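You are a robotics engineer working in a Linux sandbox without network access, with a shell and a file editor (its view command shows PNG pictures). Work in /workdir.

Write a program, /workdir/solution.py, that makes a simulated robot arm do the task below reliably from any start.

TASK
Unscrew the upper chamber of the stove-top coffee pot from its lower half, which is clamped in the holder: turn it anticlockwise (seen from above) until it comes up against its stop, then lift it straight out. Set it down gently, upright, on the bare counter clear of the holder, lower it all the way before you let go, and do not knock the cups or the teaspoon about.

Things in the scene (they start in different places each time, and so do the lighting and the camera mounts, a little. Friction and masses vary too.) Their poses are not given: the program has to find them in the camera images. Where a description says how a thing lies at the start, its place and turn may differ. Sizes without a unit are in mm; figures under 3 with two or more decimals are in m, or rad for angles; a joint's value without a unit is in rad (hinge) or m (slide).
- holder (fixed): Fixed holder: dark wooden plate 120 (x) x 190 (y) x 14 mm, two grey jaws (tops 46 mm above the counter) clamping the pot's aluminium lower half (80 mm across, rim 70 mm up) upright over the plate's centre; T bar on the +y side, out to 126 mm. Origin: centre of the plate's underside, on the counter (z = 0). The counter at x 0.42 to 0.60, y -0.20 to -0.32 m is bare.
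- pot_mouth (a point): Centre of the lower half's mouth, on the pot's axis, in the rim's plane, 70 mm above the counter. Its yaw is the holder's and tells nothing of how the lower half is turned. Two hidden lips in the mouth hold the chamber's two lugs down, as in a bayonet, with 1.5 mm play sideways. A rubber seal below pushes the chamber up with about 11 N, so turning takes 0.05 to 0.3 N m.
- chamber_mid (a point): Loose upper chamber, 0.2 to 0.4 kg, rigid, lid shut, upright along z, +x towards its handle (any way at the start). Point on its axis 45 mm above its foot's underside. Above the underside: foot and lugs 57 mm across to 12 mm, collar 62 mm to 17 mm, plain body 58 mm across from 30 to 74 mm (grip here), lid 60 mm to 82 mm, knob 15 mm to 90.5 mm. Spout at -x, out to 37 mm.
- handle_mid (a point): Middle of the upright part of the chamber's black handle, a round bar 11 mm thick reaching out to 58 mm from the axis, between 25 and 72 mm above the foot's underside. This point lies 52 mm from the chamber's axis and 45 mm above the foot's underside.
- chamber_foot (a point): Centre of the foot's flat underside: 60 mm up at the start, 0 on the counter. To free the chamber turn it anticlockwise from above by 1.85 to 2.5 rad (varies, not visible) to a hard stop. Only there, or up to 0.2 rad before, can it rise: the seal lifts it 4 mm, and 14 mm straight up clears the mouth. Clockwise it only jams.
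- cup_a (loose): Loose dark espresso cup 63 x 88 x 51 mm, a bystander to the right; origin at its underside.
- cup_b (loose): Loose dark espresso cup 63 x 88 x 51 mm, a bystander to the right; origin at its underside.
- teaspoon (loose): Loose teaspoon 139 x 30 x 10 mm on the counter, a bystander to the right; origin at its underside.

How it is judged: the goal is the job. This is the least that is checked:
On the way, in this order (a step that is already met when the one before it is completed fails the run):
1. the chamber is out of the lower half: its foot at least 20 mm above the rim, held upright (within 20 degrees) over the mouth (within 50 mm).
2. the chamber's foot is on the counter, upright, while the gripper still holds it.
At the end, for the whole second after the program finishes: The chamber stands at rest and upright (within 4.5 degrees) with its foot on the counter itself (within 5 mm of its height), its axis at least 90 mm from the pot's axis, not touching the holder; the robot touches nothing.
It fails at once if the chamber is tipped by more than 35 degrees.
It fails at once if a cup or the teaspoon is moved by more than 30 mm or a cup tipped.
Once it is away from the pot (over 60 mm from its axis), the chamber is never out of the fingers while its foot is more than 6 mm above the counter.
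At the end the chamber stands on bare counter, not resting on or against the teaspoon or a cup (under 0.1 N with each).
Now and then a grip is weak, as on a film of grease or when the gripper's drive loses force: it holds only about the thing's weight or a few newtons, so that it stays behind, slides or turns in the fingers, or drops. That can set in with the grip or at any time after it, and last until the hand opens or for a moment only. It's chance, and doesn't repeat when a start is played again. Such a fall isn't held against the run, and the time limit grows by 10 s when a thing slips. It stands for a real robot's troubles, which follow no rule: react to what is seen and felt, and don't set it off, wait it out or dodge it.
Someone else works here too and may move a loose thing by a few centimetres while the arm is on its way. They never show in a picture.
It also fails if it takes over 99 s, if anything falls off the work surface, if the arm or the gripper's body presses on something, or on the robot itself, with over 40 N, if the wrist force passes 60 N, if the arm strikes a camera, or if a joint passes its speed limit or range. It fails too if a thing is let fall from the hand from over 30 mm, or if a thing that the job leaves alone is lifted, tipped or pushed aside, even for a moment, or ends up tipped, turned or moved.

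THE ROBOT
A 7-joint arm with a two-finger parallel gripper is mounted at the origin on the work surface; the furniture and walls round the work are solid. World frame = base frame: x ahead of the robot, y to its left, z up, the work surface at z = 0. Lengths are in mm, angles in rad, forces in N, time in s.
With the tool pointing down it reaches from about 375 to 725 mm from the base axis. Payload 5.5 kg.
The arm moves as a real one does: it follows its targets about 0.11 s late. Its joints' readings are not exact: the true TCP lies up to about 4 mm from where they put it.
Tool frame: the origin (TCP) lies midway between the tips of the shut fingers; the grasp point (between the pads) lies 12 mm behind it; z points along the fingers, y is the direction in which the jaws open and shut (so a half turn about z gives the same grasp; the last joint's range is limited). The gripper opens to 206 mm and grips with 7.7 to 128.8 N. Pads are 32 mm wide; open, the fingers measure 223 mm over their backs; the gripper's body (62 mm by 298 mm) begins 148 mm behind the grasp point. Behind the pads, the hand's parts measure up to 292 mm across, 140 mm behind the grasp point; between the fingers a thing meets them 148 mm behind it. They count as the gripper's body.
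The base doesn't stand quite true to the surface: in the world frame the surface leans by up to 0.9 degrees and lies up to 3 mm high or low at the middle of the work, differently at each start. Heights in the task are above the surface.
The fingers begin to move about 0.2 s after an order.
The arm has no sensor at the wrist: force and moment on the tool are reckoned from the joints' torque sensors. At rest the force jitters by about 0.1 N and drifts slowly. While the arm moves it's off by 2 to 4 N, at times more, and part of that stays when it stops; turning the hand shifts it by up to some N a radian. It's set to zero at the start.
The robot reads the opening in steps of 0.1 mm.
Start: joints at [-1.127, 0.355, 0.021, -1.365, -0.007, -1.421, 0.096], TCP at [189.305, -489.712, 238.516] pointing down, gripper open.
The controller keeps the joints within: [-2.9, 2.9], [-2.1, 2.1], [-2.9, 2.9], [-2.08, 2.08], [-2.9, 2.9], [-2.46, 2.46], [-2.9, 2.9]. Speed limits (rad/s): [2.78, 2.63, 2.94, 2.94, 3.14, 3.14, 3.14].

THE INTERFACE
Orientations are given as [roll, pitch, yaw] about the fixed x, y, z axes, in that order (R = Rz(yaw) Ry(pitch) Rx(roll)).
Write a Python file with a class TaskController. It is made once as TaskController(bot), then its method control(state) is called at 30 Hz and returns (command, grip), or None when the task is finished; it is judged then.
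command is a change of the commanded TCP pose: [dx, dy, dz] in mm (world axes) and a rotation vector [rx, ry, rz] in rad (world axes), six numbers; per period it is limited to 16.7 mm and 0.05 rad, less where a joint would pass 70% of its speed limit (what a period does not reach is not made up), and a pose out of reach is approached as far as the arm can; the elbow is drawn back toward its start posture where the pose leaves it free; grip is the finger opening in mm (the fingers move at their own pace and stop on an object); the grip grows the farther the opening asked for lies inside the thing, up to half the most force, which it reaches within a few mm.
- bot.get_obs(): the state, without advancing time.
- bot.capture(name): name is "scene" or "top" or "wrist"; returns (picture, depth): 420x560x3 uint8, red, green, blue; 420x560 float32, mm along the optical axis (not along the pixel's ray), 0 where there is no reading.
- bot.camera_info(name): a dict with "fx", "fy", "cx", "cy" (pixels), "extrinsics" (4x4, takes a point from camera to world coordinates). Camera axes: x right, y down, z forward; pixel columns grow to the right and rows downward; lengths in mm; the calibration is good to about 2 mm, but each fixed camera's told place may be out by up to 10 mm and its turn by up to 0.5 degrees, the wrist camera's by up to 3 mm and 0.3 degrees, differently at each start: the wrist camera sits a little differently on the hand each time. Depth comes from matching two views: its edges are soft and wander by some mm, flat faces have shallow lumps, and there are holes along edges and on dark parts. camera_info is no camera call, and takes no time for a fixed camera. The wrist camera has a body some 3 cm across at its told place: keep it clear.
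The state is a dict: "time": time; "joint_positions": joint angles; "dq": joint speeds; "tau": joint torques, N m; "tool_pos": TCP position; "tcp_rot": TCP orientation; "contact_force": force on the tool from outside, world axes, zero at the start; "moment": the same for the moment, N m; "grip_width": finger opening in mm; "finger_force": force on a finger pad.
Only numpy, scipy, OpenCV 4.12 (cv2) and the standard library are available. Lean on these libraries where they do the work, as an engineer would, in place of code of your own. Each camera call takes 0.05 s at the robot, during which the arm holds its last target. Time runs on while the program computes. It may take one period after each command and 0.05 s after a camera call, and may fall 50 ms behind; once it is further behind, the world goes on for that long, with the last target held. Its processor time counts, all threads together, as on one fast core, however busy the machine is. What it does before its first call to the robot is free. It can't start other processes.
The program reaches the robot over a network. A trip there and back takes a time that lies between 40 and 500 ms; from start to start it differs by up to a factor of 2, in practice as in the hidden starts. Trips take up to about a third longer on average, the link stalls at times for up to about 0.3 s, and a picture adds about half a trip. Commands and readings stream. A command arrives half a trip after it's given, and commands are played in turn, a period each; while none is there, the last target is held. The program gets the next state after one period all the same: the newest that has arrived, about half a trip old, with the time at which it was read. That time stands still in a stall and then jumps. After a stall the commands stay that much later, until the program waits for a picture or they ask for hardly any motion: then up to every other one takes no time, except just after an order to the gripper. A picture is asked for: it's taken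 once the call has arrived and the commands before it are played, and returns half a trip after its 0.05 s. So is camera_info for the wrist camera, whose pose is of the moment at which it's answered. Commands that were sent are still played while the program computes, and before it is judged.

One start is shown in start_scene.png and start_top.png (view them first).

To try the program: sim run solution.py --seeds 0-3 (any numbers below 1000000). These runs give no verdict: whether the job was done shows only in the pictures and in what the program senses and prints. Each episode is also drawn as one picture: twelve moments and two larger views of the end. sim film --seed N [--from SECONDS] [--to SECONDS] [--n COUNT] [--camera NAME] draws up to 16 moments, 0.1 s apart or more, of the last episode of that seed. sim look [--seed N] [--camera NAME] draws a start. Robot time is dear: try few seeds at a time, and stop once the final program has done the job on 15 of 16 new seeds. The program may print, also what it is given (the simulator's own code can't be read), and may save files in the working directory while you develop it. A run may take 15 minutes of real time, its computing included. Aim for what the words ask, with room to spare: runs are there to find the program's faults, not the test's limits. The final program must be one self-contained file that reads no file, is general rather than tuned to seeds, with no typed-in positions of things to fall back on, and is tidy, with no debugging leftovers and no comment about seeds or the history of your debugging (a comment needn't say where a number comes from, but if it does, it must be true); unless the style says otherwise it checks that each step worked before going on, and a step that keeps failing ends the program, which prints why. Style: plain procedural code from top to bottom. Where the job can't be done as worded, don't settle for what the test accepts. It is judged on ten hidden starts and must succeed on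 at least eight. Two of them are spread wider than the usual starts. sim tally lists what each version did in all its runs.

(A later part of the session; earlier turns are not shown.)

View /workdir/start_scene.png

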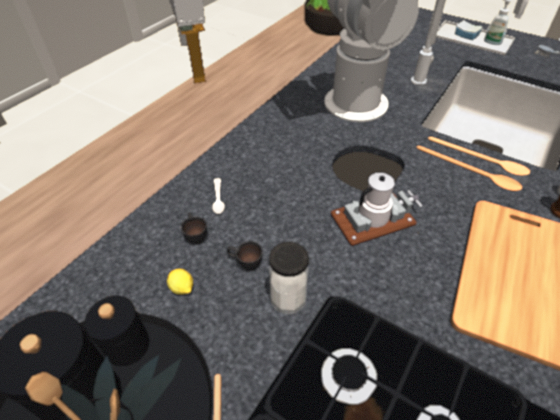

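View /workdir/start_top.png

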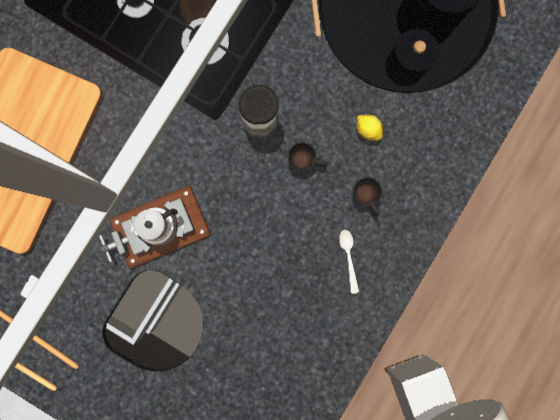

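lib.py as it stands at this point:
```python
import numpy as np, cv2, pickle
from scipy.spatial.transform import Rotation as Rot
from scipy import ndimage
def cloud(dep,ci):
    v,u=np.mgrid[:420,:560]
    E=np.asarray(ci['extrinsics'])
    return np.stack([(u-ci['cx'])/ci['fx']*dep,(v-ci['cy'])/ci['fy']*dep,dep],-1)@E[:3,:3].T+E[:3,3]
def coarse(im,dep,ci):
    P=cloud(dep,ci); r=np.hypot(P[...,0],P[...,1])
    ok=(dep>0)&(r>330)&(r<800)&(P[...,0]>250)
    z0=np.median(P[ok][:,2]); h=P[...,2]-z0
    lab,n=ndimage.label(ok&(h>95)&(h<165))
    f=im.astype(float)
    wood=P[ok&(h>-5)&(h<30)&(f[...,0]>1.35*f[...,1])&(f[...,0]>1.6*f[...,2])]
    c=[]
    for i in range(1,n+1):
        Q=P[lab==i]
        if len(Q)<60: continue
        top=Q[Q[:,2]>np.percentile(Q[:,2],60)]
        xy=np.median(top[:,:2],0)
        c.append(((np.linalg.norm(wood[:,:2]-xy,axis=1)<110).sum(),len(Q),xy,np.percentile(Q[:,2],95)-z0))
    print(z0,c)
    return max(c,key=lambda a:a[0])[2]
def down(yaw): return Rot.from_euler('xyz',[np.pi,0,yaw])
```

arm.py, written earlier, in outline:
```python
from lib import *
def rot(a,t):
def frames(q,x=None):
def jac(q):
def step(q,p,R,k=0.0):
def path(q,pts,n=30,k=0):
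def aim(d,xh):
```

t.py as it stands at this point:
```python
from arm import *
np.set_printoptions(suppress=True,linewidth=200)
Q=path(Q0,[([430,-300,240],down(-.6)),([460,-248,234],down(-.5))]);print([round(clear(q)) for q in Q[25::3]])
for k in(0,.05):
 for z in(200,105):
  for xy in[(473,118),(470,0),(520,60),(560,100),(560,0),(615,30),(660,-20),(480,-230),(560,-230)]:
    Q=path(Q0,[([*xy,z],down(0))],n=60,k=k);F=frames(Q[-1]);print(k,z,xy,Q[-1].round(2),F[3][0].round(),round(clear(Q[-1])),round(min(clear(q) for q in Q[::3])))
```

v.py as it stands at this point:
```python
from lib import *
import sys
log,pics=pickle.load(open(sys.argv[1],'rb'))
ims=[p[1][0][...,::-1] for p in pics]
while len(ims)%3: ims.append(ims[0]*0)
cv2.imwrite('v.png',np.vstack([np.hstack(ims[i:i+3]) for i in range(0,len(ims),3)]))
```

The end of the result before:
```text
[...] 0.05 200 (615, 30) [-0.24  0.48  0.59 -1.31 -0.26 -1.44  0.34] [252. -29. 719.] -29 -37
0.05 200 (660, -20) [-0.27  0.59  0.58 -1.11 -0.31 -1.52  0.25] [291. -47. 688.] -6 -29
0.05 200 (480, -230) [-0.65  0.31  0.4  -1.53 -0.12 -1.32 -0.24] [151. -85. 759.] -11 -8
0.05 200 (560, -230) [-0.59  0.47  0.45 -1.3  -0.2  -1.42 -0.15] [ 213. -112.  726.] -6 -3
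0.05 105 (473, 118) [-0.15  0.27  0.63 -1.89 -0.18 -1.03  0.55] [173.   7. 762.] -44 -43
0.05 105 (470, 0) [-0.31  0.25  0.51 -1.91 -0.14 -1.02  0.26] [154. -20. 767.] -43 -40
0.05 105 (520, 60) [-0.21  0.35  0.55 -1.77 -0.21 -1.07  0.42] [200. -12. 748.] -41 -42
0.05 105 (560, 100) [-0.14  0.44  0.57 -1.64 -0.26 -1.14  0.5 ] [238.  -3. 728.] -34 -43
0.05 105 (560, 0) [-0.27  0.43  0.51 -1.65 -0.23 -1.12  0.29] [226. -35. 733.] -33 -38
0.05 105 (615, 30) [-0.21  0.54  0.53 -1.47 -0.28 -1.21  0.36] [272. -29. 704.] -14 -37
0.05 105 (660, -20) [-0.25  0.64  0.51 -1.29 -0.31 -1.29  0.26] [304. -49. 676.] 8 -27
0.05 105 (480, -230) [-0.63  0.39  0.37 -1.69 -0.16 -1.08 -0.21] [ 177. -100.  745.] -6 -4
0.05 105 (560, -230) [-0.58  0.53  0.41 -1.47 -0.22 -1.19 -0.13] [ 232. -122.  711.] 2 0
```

```bash
cd /workdir; cat > mk.sh <<'E'
(cat lib.py; grep -v '^from lib' arm.py; cat base.py; cat) > probe.py
E
bash mk.sh <<'E'
class TaskController(Base):
    name='null'
    def run(s):
        yield from s.move([520,-400,200],down(-.6),1.2);yield from s.wait(4)
        yield from s.move([520,-400,200],down(-2.9),2.2);yield from s.wait(4)
        yield from s.move([520,-400,200],down(-.6),2.2)
        yield from s.move([520,-400,200],down(1.7),2.2);yield from s.wait(4)
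        yield from s.move([0,-650,200],down(-.6),2.2);yield from s.wait(4)
        s.save()
E
sim run probe.py --seeds 0
cat > t.py <<'E'
from arm import *
np.set_printoptions(suppress=True,linewidth=200)
log=pickle.load(open('null.pkl','rb'))[0]
Q=np.array([l[0]['joint_positions'] for l in log]);T=np.array([l[0]['time'] for l in log])
for i in range(0,len(Q)-15,15):
    qm=(Q[i]+Q[i+15])/2
    n=np.linalg.svd(jac(qm)[0])[2][-1];n*=np.sign(n[2])
    print(round(T[i],2),Q[i].round(3),n.round(2),'err',round(n@(Q0-qm),3),'dq',round(n@(Q[i+15]-Q[i])/(T[i+15]-T[i]),4))
E
python3 t.py
```

```text
seed 0: ran (27.59 s)
  peaks (forces smoothed over 0.04 s; joint_speed as a share of its limit): {'wrist_N': 3.37, 'joint_speed': 0.46}
seed 0 drawn, picture: /workdir/pics/film_7_0.png
1 run
0.0 [-1.128  0.355  0.021 -1.366 -0.007 -1.422  0.096] [-0.51 -0.18  0.74 -0.21 -0.26  0.02  0.22] err -0.0 dq -0.0009
0.43 [-1.074  0.359  0.051 -1.366 -0.018 -1.417  0.109] [-0.49 -0.16  0.74 -0.22 -0.28  0.02  0.24] err 0.006 dq -0.0314
0.95 [-0.84   0.484  0.21  -1.23  -0.097 -1.432  0.14 ] [-0.43 -0.14  0.74 -0.24 -0.35  0.01  0.26] err 0.008 dq -0.0641
1.44 [-0.728  0.619  0.297 -1.037 -0.167 -1.503  0.121] [-0.4  -0.14  0.74 -0.25 -0.39  0.01  0.26] err 0.024 dq -0.0646
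1.94 [-0.719  0.619  0.269 -1.03  -0.157 -1.507  0.111] [-0.4  -0.14  0.73 -0.25 -0.39  0.02  0.26] err 0.053 dq -0.0552
2.45 [-0.708  0.626  0.249 -1.023 -0.145 -1.507  0.104] [-0.39 -0.14  0.73 -0.25 -0.4   0.02  0.26] err 0.076 dq -0.0428
2.92 [-0.7    0.629  0.234 -1.018 -0.137 -1.508  0.099] [-0.39 -0.15  0.73 -0.25 -0.4   0.02  0.26] err 0.094 dq -0.035
3.44 [-0.693  0.632  0.221 -1.013 -0.13  -1.508  0.094] [-0.39 -0.15  0.73 -0.25 -0.4   0.02  0.26] err 0.11 dq -0.0285
3.95 [-0.688  0.634  0.21  -1.009 -0.124 -1.508  0.09 ] [-0.38 -0.15  0.73 -0.25 -0.4   0.02  0.26] err 0.122 dq -0.0234
4.45 [-0.683  0.636  0.202 -1.007 -0.12  -1.509  0.087] [-0.38 -0.15  0.73 -0.25 -0.41  0.02  0.26] err 0.132 dq -0.0193
4.93 [-0.68   0.637  0.195 -1.004 -0.116 -1.509  0.085] [-0.38 -0.15  0.73 -0.25 -0.41  0.02  0.26] err 0.14 dq -0.0154
5.45 [-0.676  0.638  0.188 -1.002 -0.112 -1.509  0.089] [-0.37 -0.16  0.73 -0.25 -0.42  0.03  0.26] err 0.141 dq 0.0006
5.94 [-0.642  0.653  0.12  -0.979 -0.073 -1.512  0.422] [-0.34 -0.18  0.73 -0.24 -0.44  0.04  0.26] err 0.121 dq 0.0476
6.42 [-0.588  0.681  0.009 -0.941 -0.007 -1.519  1.061] [-0.31 -0.2   0.72 -0.23 -0.47  0.05  0.26] err 0.071 dq 0.1047
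6.93 [-0.545  0.709 -0.09  -0.907  0.058 -1.527  1.769] [-0.29 -0.21  0.72 -0.23 -0.49  0.06  0.26] err 0.001 dq 0.1372
7.45 [-0.531  0.72  -0.124 -0.895  0.08  -1.531  2.22 ] [-0.29 -0.21  0.72 -0.23 -0.48  0.06  0.26] err -0.069 dq 0.1431
7.95 [-0.55   0.707 -0.078 -0.91   0.05  -1.531  2.267] [-0.31 -0.2   0.72 -0.23 -0.47  0.05  0.26] err -0.129 dq 0.1191
8.43 [-0.568  0.695 -0.037 -0.923  0.023 -1.525  2.282] [-0.32 -0.19  0.72 -0.24 -0.46  0.05  0.26] err -0.179 dq 0.096
8.95 [-0.584  0.686 -0.001 -0.935 -0.    -1.522  2.294] [-0.33 -0.19  0.72 -0.24 -0.45  0.05  0.26] err -0.22 dq 0.0792
9.44 [-0.597  0.678  0.027 -0.944 -0.018 -1.52   2.305] [-0.34 -0.18  0.73 -0.24 -0.45  0.04  0.26] err -0.254 dq 0.0626
9.94 [-0.607  0.672  0.05  -0.952 -0.032 -1.519  2.313] [-0.34 -0.18  0.73 -0.24 -0.44  0.04  0.26] err -0.281 dq 0.0547
10.45 [-0.617  0.667  0.07  -0.959 -0.044 -1.517  2.32 ] [-0.35 -0.18  0.73 -0.24 -0.44  0.04  0.26] err -0.305 dq 0.0451
10.95 [-0.625  0.663  0.086 -0.964 -0.054 -1.517  2.326] [-0.35 -0.17  0.73 -0.24 -0.43  0.04  0.26] err -0.325 dq 0.0372
11.45 [-0.631  0.66   0.1   -0.969 -0.062 -1.516  2.331] [-0.36 -0.17  0.73 -0.25 -0.43  0.03  0.26] err -0.339 dq 0.0262
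11.95 [-0.649  0.652  0.137 -0.981 -0.084 -1.514  2.197] [-0.38 -0.15  0.73 -0.25 -0.41  0.02  0.26] err -0.339 dq -0.011
12.45 [-0.706  0.628  0.247 -1.02  -0.145 -1.509  1.64 ] [-0.4  -0.13  0.74 -0.25 -0.38  0.01  0.26] err -0.315 dq -0.074
12.93 [-0.769  0.606  0.361 -1.06  -0.204 -1.506  0.957] [-0.42 -0.11  0.74 -0.25 -0.36 -0.    0.27] err -0.263 dq -0.128
13.45 [-0.814  0.595  0.437 -1.087 -0.24  -1.506  0.344] [-0.43 -0.1   0.74 -0.25 -0.35 -0.01  0.27] err -0.194 dq -0.141
13.95 [-0.808  0.594  0.422 -1.085 -0.236 -1.506  0.137] [-0.43 -0.1   0.74 -0.25 -0.35 -0.01  0.27] err -0.117 dq -0.1739
14.43 [-0.817  0.594  0.446 -1.087 -0.243 -1.506 -0.27 ] [-0.43 -0.09  0.74 -0.25 -0.34 -0.01  0.27] err -0.031 dq -0.1756
14.93 [-0.864  0.586  0.525 -1.113 -0.279 -1.506 -0.964] [-0.44 -0.07  0.74 -0.25 -0.33 -0.02  0.27] err 0.07 dq -0.2179
15.45 [-0.902  0.581  0.589 -1.132 -0.308 -1.506 -1.673] [-0.44 -0.06  0.75 -0.24 -0.33 -0.03  0.27] err 0.178 dq -0.2098
15.93 [-0.902  0.581  0.586 -1.134 -0.31  -1.506 -2.042] [-0.44 -0.07  0.74 -0.25 -0.33 -0.02  0.27] err 0.279 dq -0.2257
16.4 [-0.856  0.586  0.511 -1.107 -0.275 -1.51  -2.082] [-0.43 -0.09  0.74 -0.25 -0.35 -0.01  0.27] err 0.374 dq -0.1718
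16.94 [-0.816  0.596  0.442 -1.084 -0.242 -1.51  -2.106] [-0.42 -0.11  0.74 -0.25 -0.36 -0.    0.27] err 0.452 dq -0.1379
17.44 [-0.787  0.604  0.391 -1.067 -0.218 -1.51  -2.125] [-0.42 -0.12  0.74 -0.25 -0.37  0.    0.26] err 0.511 dq -0.1122
17.94 [-0.763  0.61   0.35  -1.053 -0.197 -1.51  -2.14 ] [-0.41 -0.12  0.74 -0.25 -0.37  0.01  0.26] err 0.556 dq -0.0928
18.38 [-0.747  0.615  0.32  -1.043 -0.182 -1.51  -2.15 ] [-0.4  -0.13  0.74 -0.25 -0.38  0.01  0.26] err 0.594 dq -0.0729
18.93 [-0.731  0.62   0.29  -1.033 -0.167 -1.51  -2.161] [-0.4  -0.14  0.74 -0.25 -0.39  0.01  0.26] err 0.627 dq -0.0621
19.42 [-0.719  0.625  0.268 -1.025 -0.155 -1.51  -2.169] [-0.39 -0.14  0.73 -0.25 -0.39  0.02  0.26] err 0.653 dq -0.0508
19.94 [-0.708  0.628  0.248 -1.018 -0.144 -1.511 -2.176] [-0.4  -0.15  0.73 -0.25 -0.39  0.02  0.26] err 0.685 dq -0.0438
20.44 [-0.735  0.595  0.164 -1.086 -0.09  -1.476 -2.07 ] [-0.41 -0.17  0.73 -0.23 -0.38  0.03  0.27] err 0.709 dq 0.0145
20.94 [-0.882  0.535 -0.026 -1.201  0.014 -1.413 -1.749] [-0.39 -0.21  0.72 -0.22 -0.4   0.05  0.27] err 0.692 dq 0.0948
21.45 [-1.139  0.577 -0.168 -1.148  0.093 -1.42  -1.374] [-0.33 -0.22  0.72 -0.22 -0.45  0.06  0.27] err 0.641 dq 0.1405
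21.94 [-1.37   0.686 -0.194 -0.968  0.119 -1.493 -1.043] [-0.29 -0.22  0.71 -0.22 -0.48  0.07  0.26] err 0.568 dq 0.1566
22.44 [-1.436  0.71  -0.139 -0.92   0.093 -1.517 -0.95 ] [-0.3  -0.21  0.72 -0.23 -0.48  0.06  0.26] err 0.49 dq 0.1304
22.95 [-1.458  0.693 -0.094 -0.936  0.061 -1.517 -0.933] [-0.31 -0.2   0.72 -0.23 -0.47  0.06  0.26] err 0.421 dq 0.1192
23.44 [-1.476  0.681 -0.051 -0.95   0.033 -1.511 -0.918] [-0.33 -0.2   0.72 -0.23 -0.46  0.05  0.26] err 0.362 dq 0.099
23.94 [-1.492  0.672 -0.016 -0.961  0.011 -1.508 -0.905] [-0.34 -0.19  0.72 -0.24 -0.45  0.05  0.26] err 0.313 dq 0.0779
24.44 [-1.505  0.664  0.013 -0.971 -0.007 -1.506 -0.895] [-0.34 -0.19  0.72 -0.24 -0.44  0.04  0.26] err 0.274 dq 0.0657
24.94 [-1.516  0.658  0.036 -0.978 -0.021 -1.505 -0.886] [-0.35 -0.18  0.73 -0.24 -0.44  0.04  0.26] err 0.24 dq 0.0572
25.43 [-1.526  0.653  0.057 -0.985 -0.034 -1.503 -0.879] [-0.35 -0.18  0.73 -0.24 -0.43  0.04  0.26] err 0.215 dq 0.0487
```

```bash
cd /workdir; sed -i 's/@(Q0-q) if/@((Q0-q)*[0,1,1,1,1,1,0]) if/' arm.py
cat > t.py <<'E'
from arm import *
np.set_printoptions(suppress=True,linewidth=220)
for f in('look.pkl','null.pkl'):
  log=pickle.load(open(f,'rb'))[0]
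  Q=np.array([l[0]['joint_positions'] for l in log]);P=np.array([l[0]['tool_pos'] for l in log]);RR=Rot.from_euler('xyz',[l[0]['tcp_rot'] for l in log])
  for k in(.0167,.02):
    q=Q[0];e=[]
    for i in range(len(Q)):
        q=step(q,P[i],RR[i].as_matrix(),k);e.append(q[2]-Q[i][2])
    print(k,np.array(e)[::30].round(3))
def lean(th,d):
    u=np.array([np.cos(d),np.sin(d),0]);return aim(-u*np.sin(th)-[0,0,np.cos(th)],u)
D=np.arange(-180,180,15);print(' '*18,' '.join('%4d'%d for d in D))
for xy in[(440,60),(473,118),(480,0),(520,60),(560,100),(560,0),(615,30),(660,-20),(500,-240)]:
  for th in(0,15,25,35,45):
    q=Q0;o=[]
    for d in D:
        R=lean(np.radians(th),np.radians(d)+np.arctan2(xy[1],xy[0]))
        q=path(Q0,[([*xy,100],R)],n=10,k=.3)[-1]
        for i in range(15): q=step(q,np.array([*xy,100]),R.as_matrix(),.4)
        bad=np.linalg.norm(frames(q)[-1][0]-[*xy,100])>1 or q[3]>-.3 or q[3]<-2.05 or abs(q[5])>2.3
        o.append('   .' if bad else '%4d'%clear(q))
        if th==0:break
    print('%-12s %4d '%(xy,th),' '.join(o))
E
python3 t.py
```

```text
0.0167 [-0.     0.001 -0.002 -0.003 -0.001  0.001  0.001  0.001  0.002  0.001]
0.02 [-0.    -0.    -0.007 -0.012 -0.01  -0.003  0.003  0.006  0.005  0.002]
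0.0167 [-0.     0.001 -0.001 -0.002 -0.001 -0.002 -0.002  0.006  0.013  0.014  0.015  0.012  0.01   0.004  0.     0.008 -0.     0.006  0.004 -0.    -0.001  0.001  0.007  0.02   0.02   0.019  0.02 ]
0.02 [-0.    -0.001 -0.011 -0.013 -0.012 -0.011 -0.008  0.012  0.034  0.039  0.037  0.031  0.024  0.007 -0.015 -0.021 -0.046 -0.045 -0.043 -0.039 -0.031 -0.017  0.011  0.041  0.044  0.042  0.039]
                   -180 -165 -150 -135 -120 -105  -90  -75  -60  -45  -30  -15    0   15   30   45   60   75   90  105  120  135  150  165
(440, 60)       0   -30
(440, 60)      15     .    .    .  -44  -39  -33  -27  -20  -13   -6    0    4    7    8    5    0   -8  -15  -21  -26  -29    .    .    .
(440, 60)      25     .    .    .    .  -38  -29  -18   -6    5   18   29   38   44   46   43   36   21    5   -9  -20    .    .    .    .
(440, 60)      35     .    .    .    .  -30  -17   -2   14   33   52   70   85   94   97   92   82   63   39   16    .    .    .    .    .
(440, 60)      45     .    .    .    .   -1    9   22   44   71   98  125  147  160  163  155  139  116   83   53    .    .    .    .    .
(473, 118)      0   -19
(473, 118)     15   -38  -41  -40  -36  -31  -25  -17   -9   -1    6   14   19   23   24   22   17    8   -1  -12  -18  -23  -27  -31  -36
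(473, 118)     25     .    .    .  -40  -31  -21   -8    4   19   35   48   59   66   68   65   57   42   23    4  -13  -22    .    .    .
(473, 118)     35     .    .    .    .  -24  -10    6   27   50   74   97  115  126  129  122  108   88   59   32  128    .    .    .    .
(473, 118)     45     .    .    .    .   -7    9   32   59   92  127  162  189    .  208  198  174  146  106   70  201    .    .    .    .
(480, 0)        0   -21
(480, 0)       15   -41  -42  -41  -38  -32  -26  -19  -11   -3    4   11   16   20   21   19   14    5   -4  -11  -20  -24  -31  -32  -38
(480, 0)       25     .    .    .  -41  -33  -22  -10    2   17   32   45   55   62   64   61   53   38   20    2  -14  -23    .    .    .
(480, 0)       35     .    .    .    .  -20   -9    5   25   47   70   92  109  120  122  116  103   83   55   29    4    .    .    .    .
(480, 0)       45     .    .    .    .   22   43   57   69   89  121  155  182  197  201  189  168  140  102   67   36    .    .    .    .
(520, 60)       0    -9
(520, 60)      15   -33  -34  -32  -30  -24  -17   -8    0   10   19   28   35   39   40   38   33   24   12    0  -10  -16  -23  -26  -31
(520, 60)      25     .    .  -41  -34  -25  -13    0   16   33   51   68   81   89   91   86   76   62   40   18    0  -18  -23    .    .
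(520, 60)      35     .    .    .  -31  -19   -3   16   40   67   96  125  148  162  164  154  135  112   78   47  145    .    .    .    .
(520, 60)      45     .    .    .  -17    0   21   45   75  113  158    .    .    .    .    .  212  174  128   86  214    .    .    .    .
(560, 100)      0     6
(560, 100)     15   -24  -25  -23  -19  -12   -4    5   16   28   39   50   58   63   64   61   55   47   34   19    6   -5  -13  -18  -23
(560, 100)     25   -31  -35  -33  -26  -16   -2   13   33   55   78   99  117  127  128  120  107   89   65   39   16   -3  -18  -20  -23
(560, 100)     35     .    .  -35  -24  -10    7   31   60   95  134  168    .    .    .  192  179  145  108   69  173  120    .    .    .
(560, 100)     45     .    .    .  -11    3   26   57   98  150    .    .    .    .    .    .    .  220  162  110  235    .    .    .    .
(560, 0)        0     3
(560, 0)       15   -26  -27  -26  -21  -15   -7    2   12   24   35   45   53   58   59   56   51   43   30   15    2   -8  -13  -20  -22
(560, 0)       25     .  -37  -35  -28  -18   -4   10   29   50   72   93  109  118  120  113  100   83   60   35   12   -5  -18  -18  -23
(560, 0)       35     .    .  -36  -26  -12    5   28   56   89  125  161  178    .    .  193  169  138  101   64   33    6    .    .    .
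(560, 0)       45     .    .    .   -3   26   54   77  104  144  201    .    .    .    .    .    .  210  155  105   64    .    .    .    .
(615, 30)       0    24
(615, 30)      15   -13  -12  -10   -6    0   10   22   36   51   65   79   90   96   97   93   84   72   60   44   27   12    1   -5  -10
(615, 30)      25   -21  -27  -23  -16   -4   11   31   55   84  115  144  155  157  162  169  149  123   97   65   37   14   -2  -13  -16
(615, 30)      35     .    .  -28  -16    0   20   49   87  134    .    .    .    .    .    .    .  193  145   96   57   26    2   26   -5
(615, 30)      45     .    .  -14   -4   21   54   89  134  215    .    .    .    .    .    .    .    .  208  139   89  212    .    .    .
(660, -20)      0    45
(660, -20)     15     1    1    2    7   16   27   42   60   79   99  117  132  139  140  133  120  104   87   69   51   34   20    9    5
(660, -20)     25   -13  -15  -13   -4    8   27   52   84  122  154    .    .    .    .    .    .  167  130   95   60   34   14    0   -9
(660, -20)     35   -18  -29  -20   -7   10   38   75  122    .    .    .    .    .    .    .    .    .  189  128   81   45   26   32    3
(660, -20)     45     2   -7   -8    7   47   86  126  188    .    .    .    .    .    .    .    .    .  269  174  112    .    .  112    .
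(500, -240)     0     2
(500, -240)    15   -24  -26  -25  -22  -10    2   13   22   29   36   43   50   55   56   53   48   40   29   16    4   -2  -11  -17  -23
(500, -240)    25     .  -38  -24   -4   20   45   66   82   92   97  101  107  114  115  109   96   80   59   34   13    0  -12  -15  -16
(500, -240)    35     .    .    .   25   63   98  128  150  164  174  187  207    .  184  188  163  134   98   62   31    6    .    .    .
(500, -240)    45     .    .    .   79  124  164  197  222  243  288    .    .    .    .    .  227  204  150  102   62   29    .    .    .
```

```bash
cd /workdir; cat >> arm.py <<'E'
def ori(psi,th): return Rot.from_euler('xyz',[np.pi,th,psi])
def simul(q,poses):
    out=[]
    for P in poses:
        q=step(q,P[:3],ori(P[3],P[4]).as_matrix(),.0167);out.append(q)
    return np.array(out)
def seg(a,b,T):
    s=np.linspace(0,1,int(T*30)+1)[1:,None];s=s*s*(3-2*s);return np.array(a)+(np.array(b)-np.array(a))*s
E
cat > t.py <<'E'
from arm import *
np.set_printoptions(suppress=True,linewidth=220)
print(ori(0,.4).apply([0,0,-1]))
S=[189,-490,238,-1.2,0]
for xy in[(440,60),(473,118),(560,0),(660,-20)]:
  r=np.hypot(*xy);az=np.arctan2(xy[1],xy[0])
  for name,dpsi,sg in(('A',0,1),('B',2.4,-1),('C',-2.4,-1)):
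    th=np.arcsin(np.clip((690-r)/469,0,.55))
    G=[*xy,190,az+dpsi,sg*th];V=[560,-370,220,-.6+dpsi/2,0]
    Q=simul(Q0,np.vstack([seg(S,V,2),seg(V,G,2.5),seg(G,G,2)]))
    print(xy,name,round(th,2),Q[-1].round(2),[round(clear(q)) for q in Q[::10]])
E
python3 t.py
```

```text
[0.38941834 0.         0.92106099]
(440, 60) A 0.55 [ 0.07  0.74  0.28 -1.03 -0.09 -1.95  0.19] [66, 58, 47, 43, 44, 41, 40, 31, 15, 8, 7, 13, 23, 33, 36, 38, 40, 41, 43, 44]
(440, 60) B 0.55 [-0.28  0.61  0.41 -1.22  0.12 -1.78 -2.43] [66, 59, 52, 54, 65, 61, 58, 46, 32, 24, 17, 4, -7, -6, -5, -3, -1, 1, 3, 5]
(440, 60) C 0.55 [ 0.45  0.68  0.04 -1.19 -0.23 -1.78  2.76] [66, 57, 43, 32, 24, 30, 38, 23, 4, -7, -7, 6, 27, 42, 43, 43, 43, 43, 43, 44]
(473, 118) A 0.45 [ 0.17  0.72  0.3  -0.99 -0.12 -1.89  0.19] [66, 58, 47, 43, 44, 41, 40, 28, 8, 0, -2, 3, 15, 27, 31, 33, 35, 36, 38, 39]
(473, 118) B 0.45 [-0.13  0.61  0.42 -1.17  0.07 -1.74 -2.38] [66, 59, 52, 54, 65, 61, 58, 43, 23, 6, -4, -17, -17, -11, -8, -5, -3, -1, 1, 3]
(473, 118) C 0.45 [ 0.49  0.67  0.07 -1.14 -0.23 -1.74  2.72] [66, 57, 43, 32, 24, 30, 38, 23, 4, -9, -10, 1, 19, 34, 37, 37, 37, 38, 38, 38]
(560, 0) A 0.28 [-0.06  0.72  0.28 -0.92 -0.14 -1.8   0.17] [66, 58, 47, 43, 44, 41, 40, 31, 16, 10, 10, 15, 23, 30, 33, 34, 36, 37, 38, 39]
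(560, 0) B 0.28 [-0.26  0.62  0.39 -1.07 -0.02 -1.67 -2.32] [66, 59, 52, 54, 65, 61, 58, 46, 28, 13, 3, -4, -7, -5, -2, 0, 2, 5, 7, 8]
(560, 0) C 0.28 [ 0.16  0.68  0.08 -1.03 -0.19 -1.68  2.64] [66, 57, 43, 32, 24, 30, 38, 29, 17, 10, 12, 21, 34, 44, 44, 43, 43, 42, 42, 41]
(660, -20) A 0.06 [-0.08  0.72  0.27 -0.88 -0.17 -1.62  0.16] [66, 58, 47, 43, 44, 41, 40, 30, 14, 10, 11, 16, 24, 31, 33, 35, 36, 38, 39, 40]
(660, -20) B 0.06 [-0.16  0.68  0.36 -0.95 -0.18 -1.58 -2.24] [66, 59, 52, 54, 65, 61, 58, 46, 25, 6, -4, -7, 1, 8, 11, 14, 17, 19, 22, 24]
(660, -20) C 0.06 [ 0.    0.72  0.15 -0.89 -0.14 -1.59  2.55] [66, 57, 43, 32, 24, 30, 38, 33, 27, 24, 27, 35, 45, 51, 51, 50, 49, 49, 48, 47]
```

```bash
cd /workdir; cat >> arm.py <<'E'
def pseg(a,b,T):
    pol=lambda P:[np.hypot(P[0],P[1]),np.arctan2(P[1],P[0]),*P[2:]]
    W=seg(pol(a),pol(b),T);return np.c_[W[:,0]*np.cos(W[:,1]),W[:,0]*np.sin(W[:,1]),W[:,2:]]
E
cat > t.py <<'E'
from arm import *
np.set_printoptions(suppress=True,linewidth=220)
S=[189,-490,238,-1.2,0]
for xy in[(440,60),(473,118),(560,0),(660,-20)]:
  r=np.hypot(*xy);az=np.arctan2(xy[1],xy[0])
  for name,dpsi,sg in(('A',0,1),('C',-2.4,-1)):
    th=np.arcsin(np.clip((720-r)/469,0,.58))
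    G=[*xy,190,az+dpsi,sg*th];V=[r*np.cos(-.9),r*np.sin(-.9),190,-.9+dpsi,sg*th]
    Q=simul(Q0,np.vstack([pseg(S,V,2),pseg(V,G,2.5),seg(G,G,2)]))
    print(xy,name,round(th,2),Q[-1].round(2),[round(clear(q)) for q in Q[::10]])
E
python3 t.py
bash mk.sh <<'E'
class TaskController(Base):
    def go(s,W):
        for P in W:
            R=ori(P[3],P[4]);c=np.r_[P[:3]-s.p,(R*s.R.inv()).as_rotvec()];s.p=P[:3].copy();s.R=R;s.P=P
            yield c,s.grip
    def run(s):
        s.P=np.r_[s.p,s.st['tcp_rot'][2],0];s.grip=110
        xy=coarse(*s.pic('scene')) if setattr(s,'name','tmp') is None else 0
        s.name='w_%d_%d'%tuple(xy);s.pic('top')
        r=np.hypot(*xy);az=np.arctan2(xy[1],xy[0]);th=np.arcsin(np.clip((720-r)/469,0,.58))
        yield from s.go(pseg(s.P,[r*np.cos(-.9),r*np.sin(-.9),190,-.9,th],1.5))
        yield from s.go(pseg(s.P,[*xy,190,az,th],2.5));yield from s.wait(.4);s.pic('wrist')
        u=np.array([np.cos(az),np.sin(az)])
        yield from s.go(pseg(s.P,[*(xy+u*30),175,az,max(th-.1,0)],1));yield from s.wait(.4);s.pic('wrist')
        yield from s.go(pseg(s.P,[*xy,175,az-.8,th],1.5));yield from s.wait(.4);s.pic('wrist');s.pic('scene')
E
sim run probe.py --seeds 1-3; ls *.pkl
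```

```text
(440, 60) A 0.62 [ 0.06  0.81  0.32 -0.93 -0.11 -2.04  0.21] [66, 75, 95, 118, 140, 155, 159, 144, 109, 68, 56, 53, 52, 52, 54, 56, 58, 60, 62, 63]
(440, 60) C 0.62 [ 0.43  0.73  0.11 -1.14 -0.28 -1.85  2.79] [66, 37, -9, -29, 10, 64, 84, 78, 70, 62, 55, 49, 45, 44, 46, 47, 49, 50, 52, 53]
(473, 118) A 0.52 [ 0.17  0.81  0.34 -0.87 -0.14 -2.01  0.2 ] [66, 75, 94, 117, 139, 154, 159, 142, 103, 62, 54, 51, 50, 50, 52, 55, 57, 59, 60, 62]
(473, 118) C 0.52 [ 0.48  0.73  0.13 -1.07 -0.28 -1.83  2.75] [66, 42, 0, -20, 18, 70, 87, 81, 72, 63, 55, 48, 44, 43, 44, 46, 48, 49, 50, 51]
(560, 0) A 0.35 [-0.06  0.8   0.33 -0.79 -0.17 -1.92  0.18] [66, 74, 92, 114, 135, 151, 157, 143, 112, 73, 55, 53, 52, 52, 54, 56, 57, 59, 60, 61]
(560, 0) C 0.35 [ 0.16  0.74  0.14 -0.95 -0.25 -1.77  2.67] [66, 52, 22, 0, 31, 77, 93, 85, 77, 68, 61, 55, 51, 50, 50, 51, 52, 52, 53, 54]
(660, -20) A 0.13 [-0.08  0.81  0.33 -0.72 -0.21 -1.77  0.17] [66, 74, 91, 112, 133, 150, 156, 142, 111, 74, 57, 55, 53, 54, 56, 57, 59, 60, 61, 62]
(660, -20) C 0.13 [ 0.01  0.78  0.21 -0.79 -0.22 -1.69  2.59] [66, 64, 59, 56, 74, 107, 120, 108, 88, 78, 71, 65, 61, 59, 60, 60, 60, 61, 61, 61]
seed 1: ran (10.92 s)
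  peaks (forces smoothed over 0.04 s; joint_speed as a share of its limit): {'wrist_N': 1.83, 'joint_speed': 0.23}
  printed:
    scene 0.1667 [ 189.18 -489.33  238.1 ] [ 189.18 -489.32  238.1 ] [-3.142e+00  1.000e-03 -1.202e+00] [-1.13  0.36  0.02 -1.37 -0.01 -1.42  0.1 ] [-0.   0.1  0. ] [ 0. -0.  0.] 205.547
    -5.682649734283359 [(np.int64(811), 506, array([472.99362234, 118.31156835]), np.float64(143.68416368054642)), (np.int64(0), 240, array([ 769.07446232, -189.25793227]), np.float64(150.216309140278))]
    top 0.4417 [ 189.17 -489.32  238.1 ] [ 189.18 -489.32  238.1 ] [-3.142e+00  1.000e-03 -1.202e+00] [-1.13  0.36  0.02 -1.37 -0.01 -1.42  0.1 ] [-0. -0.  0.] [-0.01 -0.   -0.  ] 205.547
    wrist 5.2417 [473.32 117.46 191.64] [472.99 118.31 190.  ] [3.14  0.516 0.244] [ 0.13  0.79  0.43 -0.9  -0.18 -2.01  0.24] [ 1.9  5.4 -1. ] [ 0.6  -1.14  0.33] 109.996
    wrist 7.0333 [502.59 125.14 177.04] [502.1  125.59 175.  ] [3.141 0.415 0.245] [ 0.17  0.77  0.33 -0.92 -0.15 -1.89  0.19] [ 1.3  6.  -1.3] [ 0.55 -0.83  0.41] 109.996
    wrist 9.3333 [473.03 118.42 175.52] [472.99 118.31 175.  ] [-3.141  0.518 -0.555] [-0.04  0.71  0.2  -1.06  0.2  -1.79  0.7 ] [ 2.1  2.3 -1.6] [-0.38 -1.02  0.2 ] 109.996
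    scene 9.5583 [473.08 118.07 175.44] [472.99 118.31 175.  ] [-3.141  0.518 -0.555] [-0.04  0.71  0.19 -1.06  0.2  -1.79  0.7 ] [ 2.1  2.4 -1.6] [-0.38 -1.02  0.2 ] 109.996
seed 2: ran (11.16 s)
  peaks (forces smoothed over 0.04 s; joint_speed as a share of its limit): {'wrist_N': 1.81, 'joint_speed': 0.22}
  printed:
    scene 0.2417 [ 189.19 -489.32  238.1 ] [ 189.19 -489.32  238.1 ] [-3.142e+00  1.000e-03 -1.202e+00] [-1.13  0.36  0.02 -1.37 -0.01 -1.42  0.1 ] [ 0. -0.  0.] [ 0. -0.  0.] 205.547
    2.5166682188332743 [(np.int64(1016), 575, array([626.23908753,  46.30833105]), np.float64(144.3298537320603)), (np.int64(0), 365, array([ 763.7610261 , -184.26361108]), np.float64(150.45991718230226))]
    top 0.4833 [ 189.19 -489.32  238.1 ] [ 189.19 -489.32  238.1 ] [-3.142e+00  1.000e-03 -1.202e+00] [-1.13  0.36  0.02 -1.37 -0.01 -1.42  0.1 ] [ 0. -0. -0.] [ 0.    0.   -0.01] 205.547
    wrist 5.425 [626.39  45.55 190.59] [626.24  46.31 190.  ] [3.141 0.196 0.073] [-0.01  0.79  0.41 -0.77 -0.25 -1.82  0.2 ] [0.3 0.8 0.8] [-0.1  -0.42  0.02] 109.996
    wrist 7.2167 [656.61  48.04 177.19] [656.16  48.52 175.  ] [3.141 0.094 0.074] [ 0.01  0.75  0.31 -0.86 -0.19 -1.65  0.17] [-1.3  0.7 -0.2] [-0.01 -0.25 -0.1 ] 109.996
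    wrist 9.525 [626.24  46.33 175.38] [626.24  46.31 175.  ] [-3.141  0.197 -0.726] [-0.04  0.75  0.2  -0.86  0.01 -1.67  0.85] [ 0.5 -0.7 -0.8] [-0.23 -0.35  0.06] 109.996
    scene 9.7833 [626.34  45.93 175.4 ] [626.24  46.31 175.  ] [-3.141  0.197 -0.726] [-0.04  0.75  0.2  -0.86  0.01 -1.67  0.85] [ 0.4 -0.4 -0.5] [-0.26 -0.33  0.04] 109.996
seed 3: ran (10.83 s)
  peaks (forces smoothed over 0.04 s; joint_speed as a share of its limit): {'wrist_N': 1.72, 'joint_speed': 0.21}
  printed:
    scene 0.1667 [ 189.19 -489.32  238.1 ] [ 189.2  -489.32  238.1 ] [-3.142e+00  1.000e-03 -1.202e+00] [-1.13  0.36  0.02 -1.37 -0.01 -1.42  0.1 ] [-0.1 -0.  -0.1] [-0.01  0.01  0.  ] 205.547
    -0.9797466333482703 [(np.int64(1032), 603, array([576.4881493 ,  38.07409344]), np.float64(143.14820445251576)), (np.int64(0), 314, array([ 766.28388089, -197.16296911]), np.float64(153.60508213777305))]
    top 0.3833 [ 189.34 -489.62  238.33] [ 189.2  -489.32  238.1 ] [-3.141  0.    -1.202] [-1.13  0.36  0.02 -1.37 -0.01 -1.42  0.1 ] [0.1 0.1 0. ] [ 0.01 -0.02  0.01] 205.547
    wrist 5.1583 [576.66  37.21 191.14] [576.49  38.07 190.  ] [3.141 0.306 0.065] [-0.03  0.79  0.41 -0.8  -0.22 -1.9   0.21] [-2.1 -0.3 -0.9] [ 0.03 -0.51 -0.02] 109.996
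    wrist 6.9333 [606.81  39.54 177.02] [606.42  40.05 175.  ] [3.141 0.205 0.066] [ 0.    0.75  0.31 -0.87 -0.18 -1.74  0.18] [-1.9  0.5 -0.3] [ 0.04 -0.29  0.  ] 109.996
    wrist 9.2583 [576.46  38.25 175.42] [576.49  38.07 175.  ] [-3.141  0.308 -0.734] [-0.11  0.72  0.2  -0.94  0.09 -1.71  0.8 ] [-0.8  0.4 -1.6] [-0.42 -0.42 -0.02] 109.996
    scene 9.475 [576.54  37.83 175.39] [576.49  38.07 175.  ] [-3.141  0.308 -0.734] [-0.11  0.72  0.2  -0.94  0.09 -1.71  0.8 ] [-0.9  0.6 -1.8] [-0.4  -0.42 -0.02] 109.996
seed 1 drawn, picture: /workdir/pics/film_10_1.png
seed 2 drawn, picture: /workdir/pics/film_10_2.png
seed 3 drawn, picture: /workdir/pics/film_10_3.png
3 run
d0_4126817.pkl
d0_4126851.pkl
kin.pkl
look.pkl
null.pkl
tmp.pkl
w_472_118.pkl
w_576_38.pkl
w_626_46.pkl
```

```bash
cd /workdir; cat > v.py <<'E'
from lib import *
import sys
rows=[]
for f in sys.argv[1:]:
    log,pics=pickle.load(open(f,'rb'));r=[]
    for n,(im,dep),ci,st in pics:
        if n!='wrist':continue
        P=cloud(dep,ci)
        h=cv2.applyColorMap(np.clip((P[...,2]+10)/170*255,0,255).astype('u1'),cv2.COLORMAP_TURBO);h[dep==0]=0
        r.append(np.vstack([im[130:,:,::-1],h[130:]])[:, :]) if 0 else r.append(np.vstack([im[70:330,:,::-1],h[70:330]]))
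    rows.append(np.hstack(r[:3]))
cv2.imwrite('v.png',np.vstack(rows))
E
python3 v.py w_*.pkl
```

View /workdir/v.png

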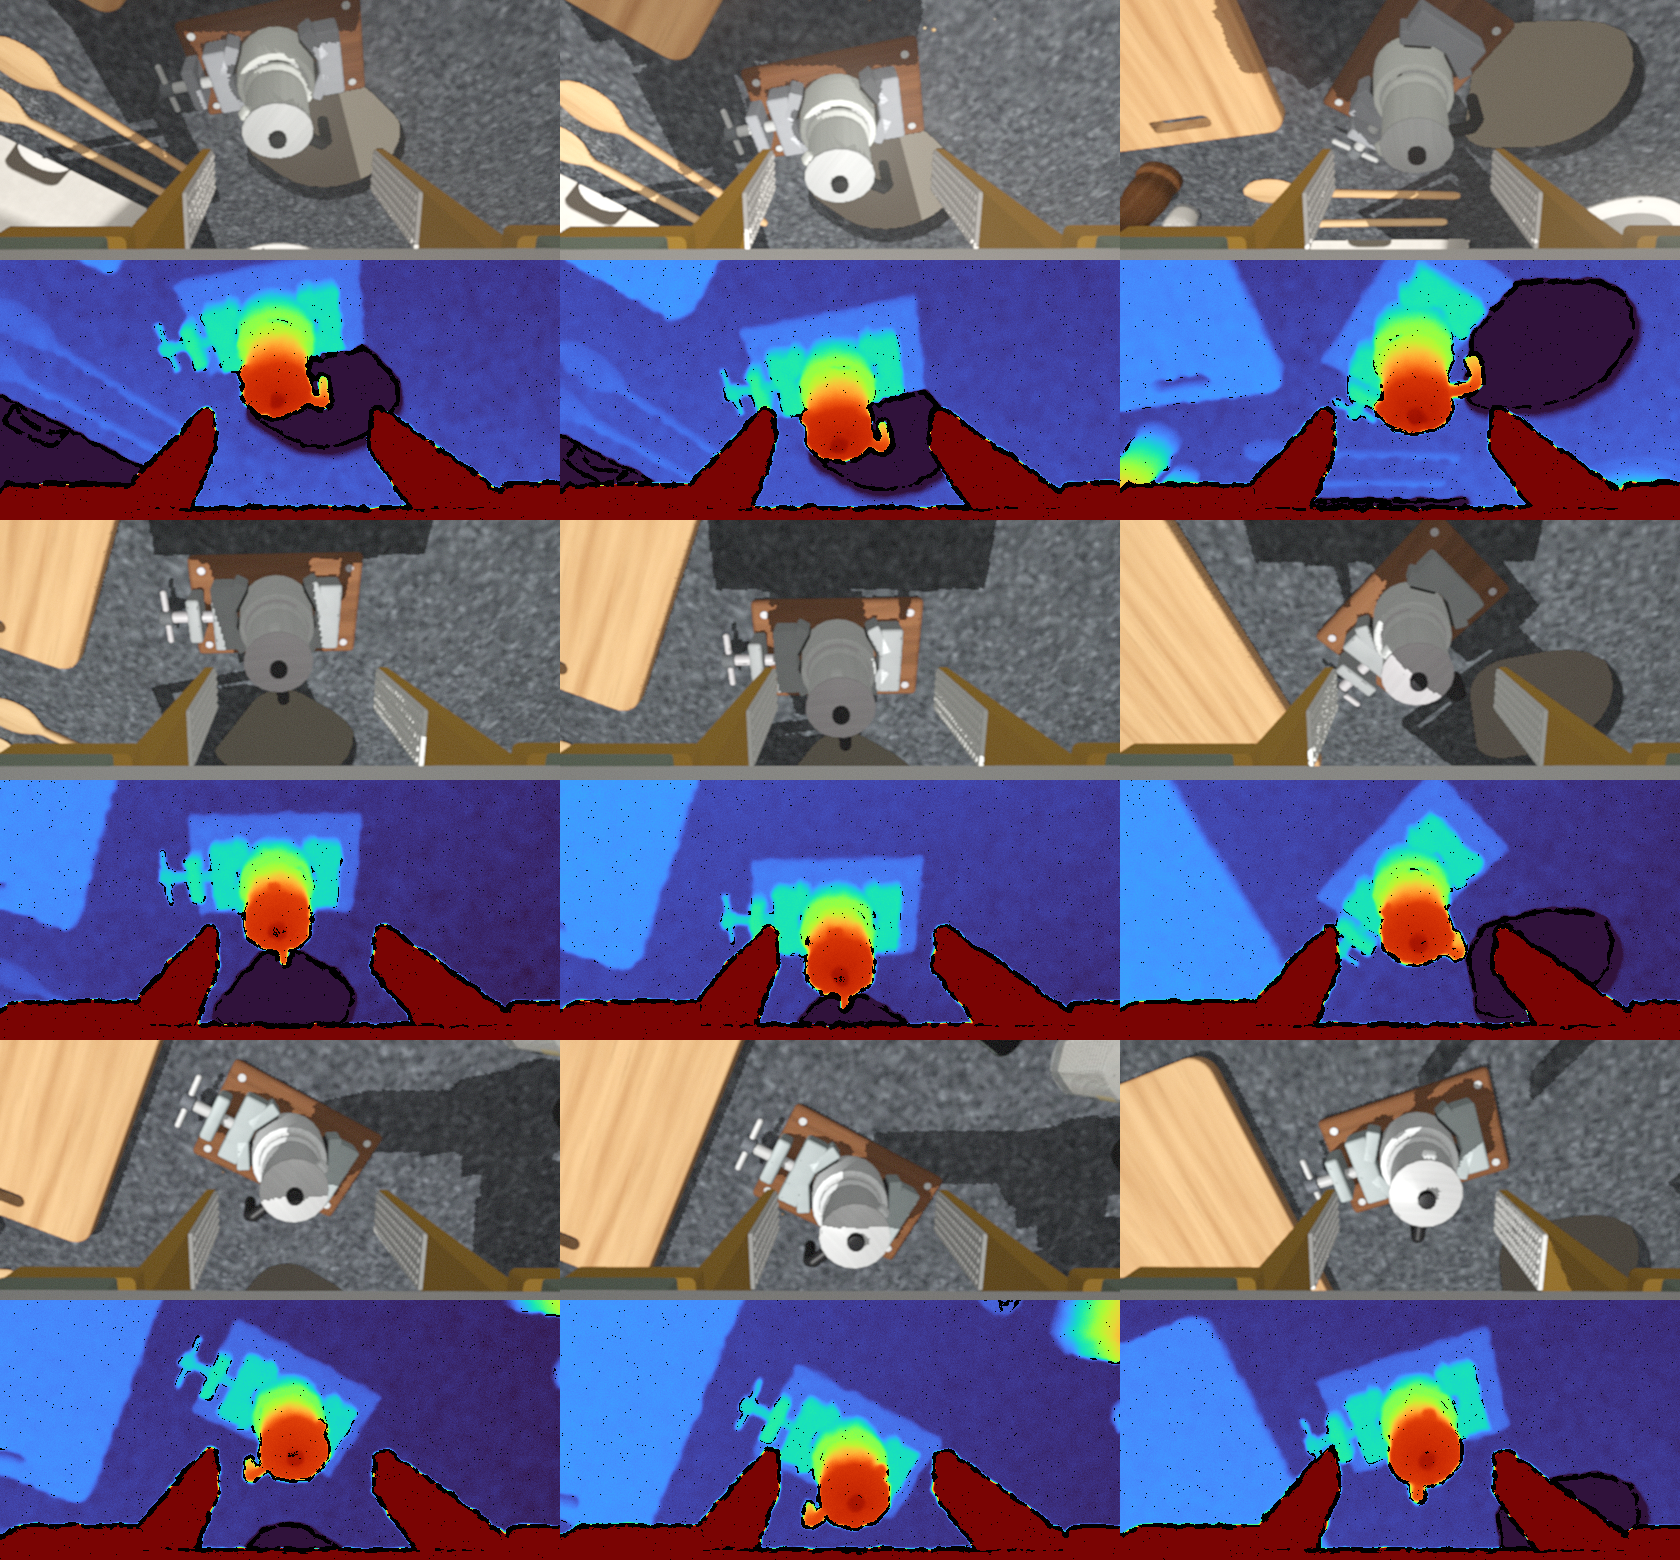

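```bash
cd /workdir; cat >> lib.py <<'E'
def plot(P,a,b,c,ra,rb,rc,sc,st=10):
    M=np.zeros((int((rb[1]-rb[0])*sc),int((ra[1]-ra[0])*sc),3),'u1')
    o=np.argsort(P[:,c]);P=P[o]
    col=cv2.applyColorMap(np.clip((P[:,c]-rc[0])/(rc[1]-rc[0])*255,0,255).astype('u1')[:,None],cv2.COLORMAP_TURBO)[:,0]
    for v in range(ra[0],ra[1],st): x=int((v-ra[0])*sc);cv2.line(M,(x,0),(x,9999),(60,60,60));cv2.putText(M,str(v),(x,12),0,.35,(255,255,255))
    for v in range(rb[0],rb[1],st): y=int((rb[1]-v)*sc);cv2.line(M,(0,y),(9999,y),(60,60,60));cv2.putText(M,str(v),(0,y),0,.35,(255,255,255))
    for p,k in zip(P,col): cv2.circle(M,(int((p[a]-ra[0])*sc),int((rb[1]-p[b])*sc)),1,[int(x) for x in k],-1)
    return M
E
cat > t.py <<'E'
from arm import *
import glob
from scipy.optimize import least_squares
np.set_printoptions(suppress=True,linewidth=220)
out=[];out2=[]
for f in sorted(glob.glob('w_*.pkl')):
    log,pics=pickle.load(open(f,'rb'));xy=np.array([float(a) for a in f[2:-4].split('_')]);A=[]
    for n,(im,dep),ci,st in pics:
        g=ndimage.maximum_filter(dep,3)-ndimage.minimum_filter(dep,3)
        P=cloud(dep,ci)[(dep>0)&(g<(8 if n=='wrist' else 20))]
        G=P[(abs(P[:,2])<22)&(np.linalg.norm(P[:,:2]-xy,axis=1)<(250 if n=='wrist' else 450))][::5];D=np.c_[G[:,:2]-xy,np.ones(len(G))]
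        pl=least_squares(lambda c:D@c-G[:,2],[0,0,np.median(G[:,2])],loss='cauchy',f_scale=1.5).x
        print(f,n,'plane',(pl*[57.3,57.3,1]).round(2),end=' ')
        if n!='wrist':print();continue
        h=P[:,2]-pl[2];B=P[(h>95)&(h<128)&(np.linalg.norm(P[:,:2]-xy,axis=1)<50)]
        r=least_squares(lambda c:np.linalg.norm(B[:,:2]-c,axis=1)-29,xy-[10,0],loss='cauchy');c=r.x
        rr=np.linalg.norm(P[:,:2]-c,axis=1);L=P[(rr>12)&(rr<24)&(h>130)&(h<155)]
        print(c.round(1),len(B),np.median(abs(r.fun)).round(2),np.median(L[:,2]).round(1),(np.median(L[:,2])-pl[2]).round(1))
        A.append(np.c_[rr,h-60,P[:,:2]-c,rr*0+len(A)][(rr<70)&(h<165)])
        Rt=Rot.from_euler('xyz',st['tcp_rot']);T=Rt.inv().apply(P-st['tool_pos']);T=T[(T[:,2]<8)&(abs(T[:,1])<90)&(abs(T[:,0])<40)]
    print('cam in tool',Rt.inv().apply(ci['extrinsics'][:3,3]-st['tool_pos']))
    A=np.vstack(A);out.append(np.hstack([plot(A,0,1,4,(0,70),(-10,100),(-1,3),4),plot(A[A[:,1]>20],2,3,1,(-70,70),(-70,70),(20,95),440/140+.001),plot(T,1,2,0,(-80,80),(-100,10),(-20,20),4),plot(T,0,2,1,(-30,30),(-100,10),(-80,80),4)]))
cv2.imwrite('v.png',np.vstack(out))
E
python3 t.py
```

View /workdir/v.png

```text
w_472_118.pkl scene plane [-0.6   0.47 -4.97] 
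w_472_118.pkl top plane [-0.62  0.63  2.83] 
w_472_118.pkl wrist plane [-1.11  0.19  0.91] [455.3 125.9] 1078 0.42 141.0 140.1
w_472_118.pkl wrist plane [-0.92  0.18  2.62] [457.1 124.6] 1145 0.38 142.6 140.0
w_472_118.pkl wrist plane [-1.03  0.16  2.26] [457.4 125. ] 1285 0.46 142.4 140.2
w_472_118.pkl scene plane [-0.57  0.49 -4.83] 
cam in tool [ 446.32350203 -202.98082696 -964.48618856]
w_576_38.pkl scene plane [ 1.23  0.19 -1.48] 
w_576_38.pkl top plane [0.88 0.12 0.24] 
w_576_38.pkl wrist plane [ 0.3   0.57 -1.58] [561.   48.3] 458 0.28 138.2 139.8
w_576_38.pkl wrist plane [0.63 0.53 1.12] [563.9  47.2] 506 0.65 140.7 139.5
w_576_38.pkl wrist plane [0.54 0.52 0.11] [562.1  46.5] 694 0.39 139.8 139.7
w_576_38.pkl scene plane [ 1.23  0.21 -1.73] 
cam in tool [ 437.56948011 -314.53956699 -815.96376569]
w_626_46.pkl scene plane [0.32 1.14 2.43] 
w_626_46.pkl top plane [0.56 1.04 2.63] 
w_626_46.pkl wrist plane [-0.25  0.59 -2.71] [611.7  43.3] 239 0.31 137.8 140.5
w_626_46.pkl wrist plane [ 0.05  0.65 -0.37] [612.6  43.1] 433 0.48 140.4 140.8
w_626_46.pkl wrist plane [-0.29  0.65 -1.23] [612.2  45.5] 165 0.4 139.4 140.6
w_626_46.pkl scene plane [0.32 1.13 2.25] 
cam in tool [ 509.29207615 -256.49279297 -747.88807443]
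```

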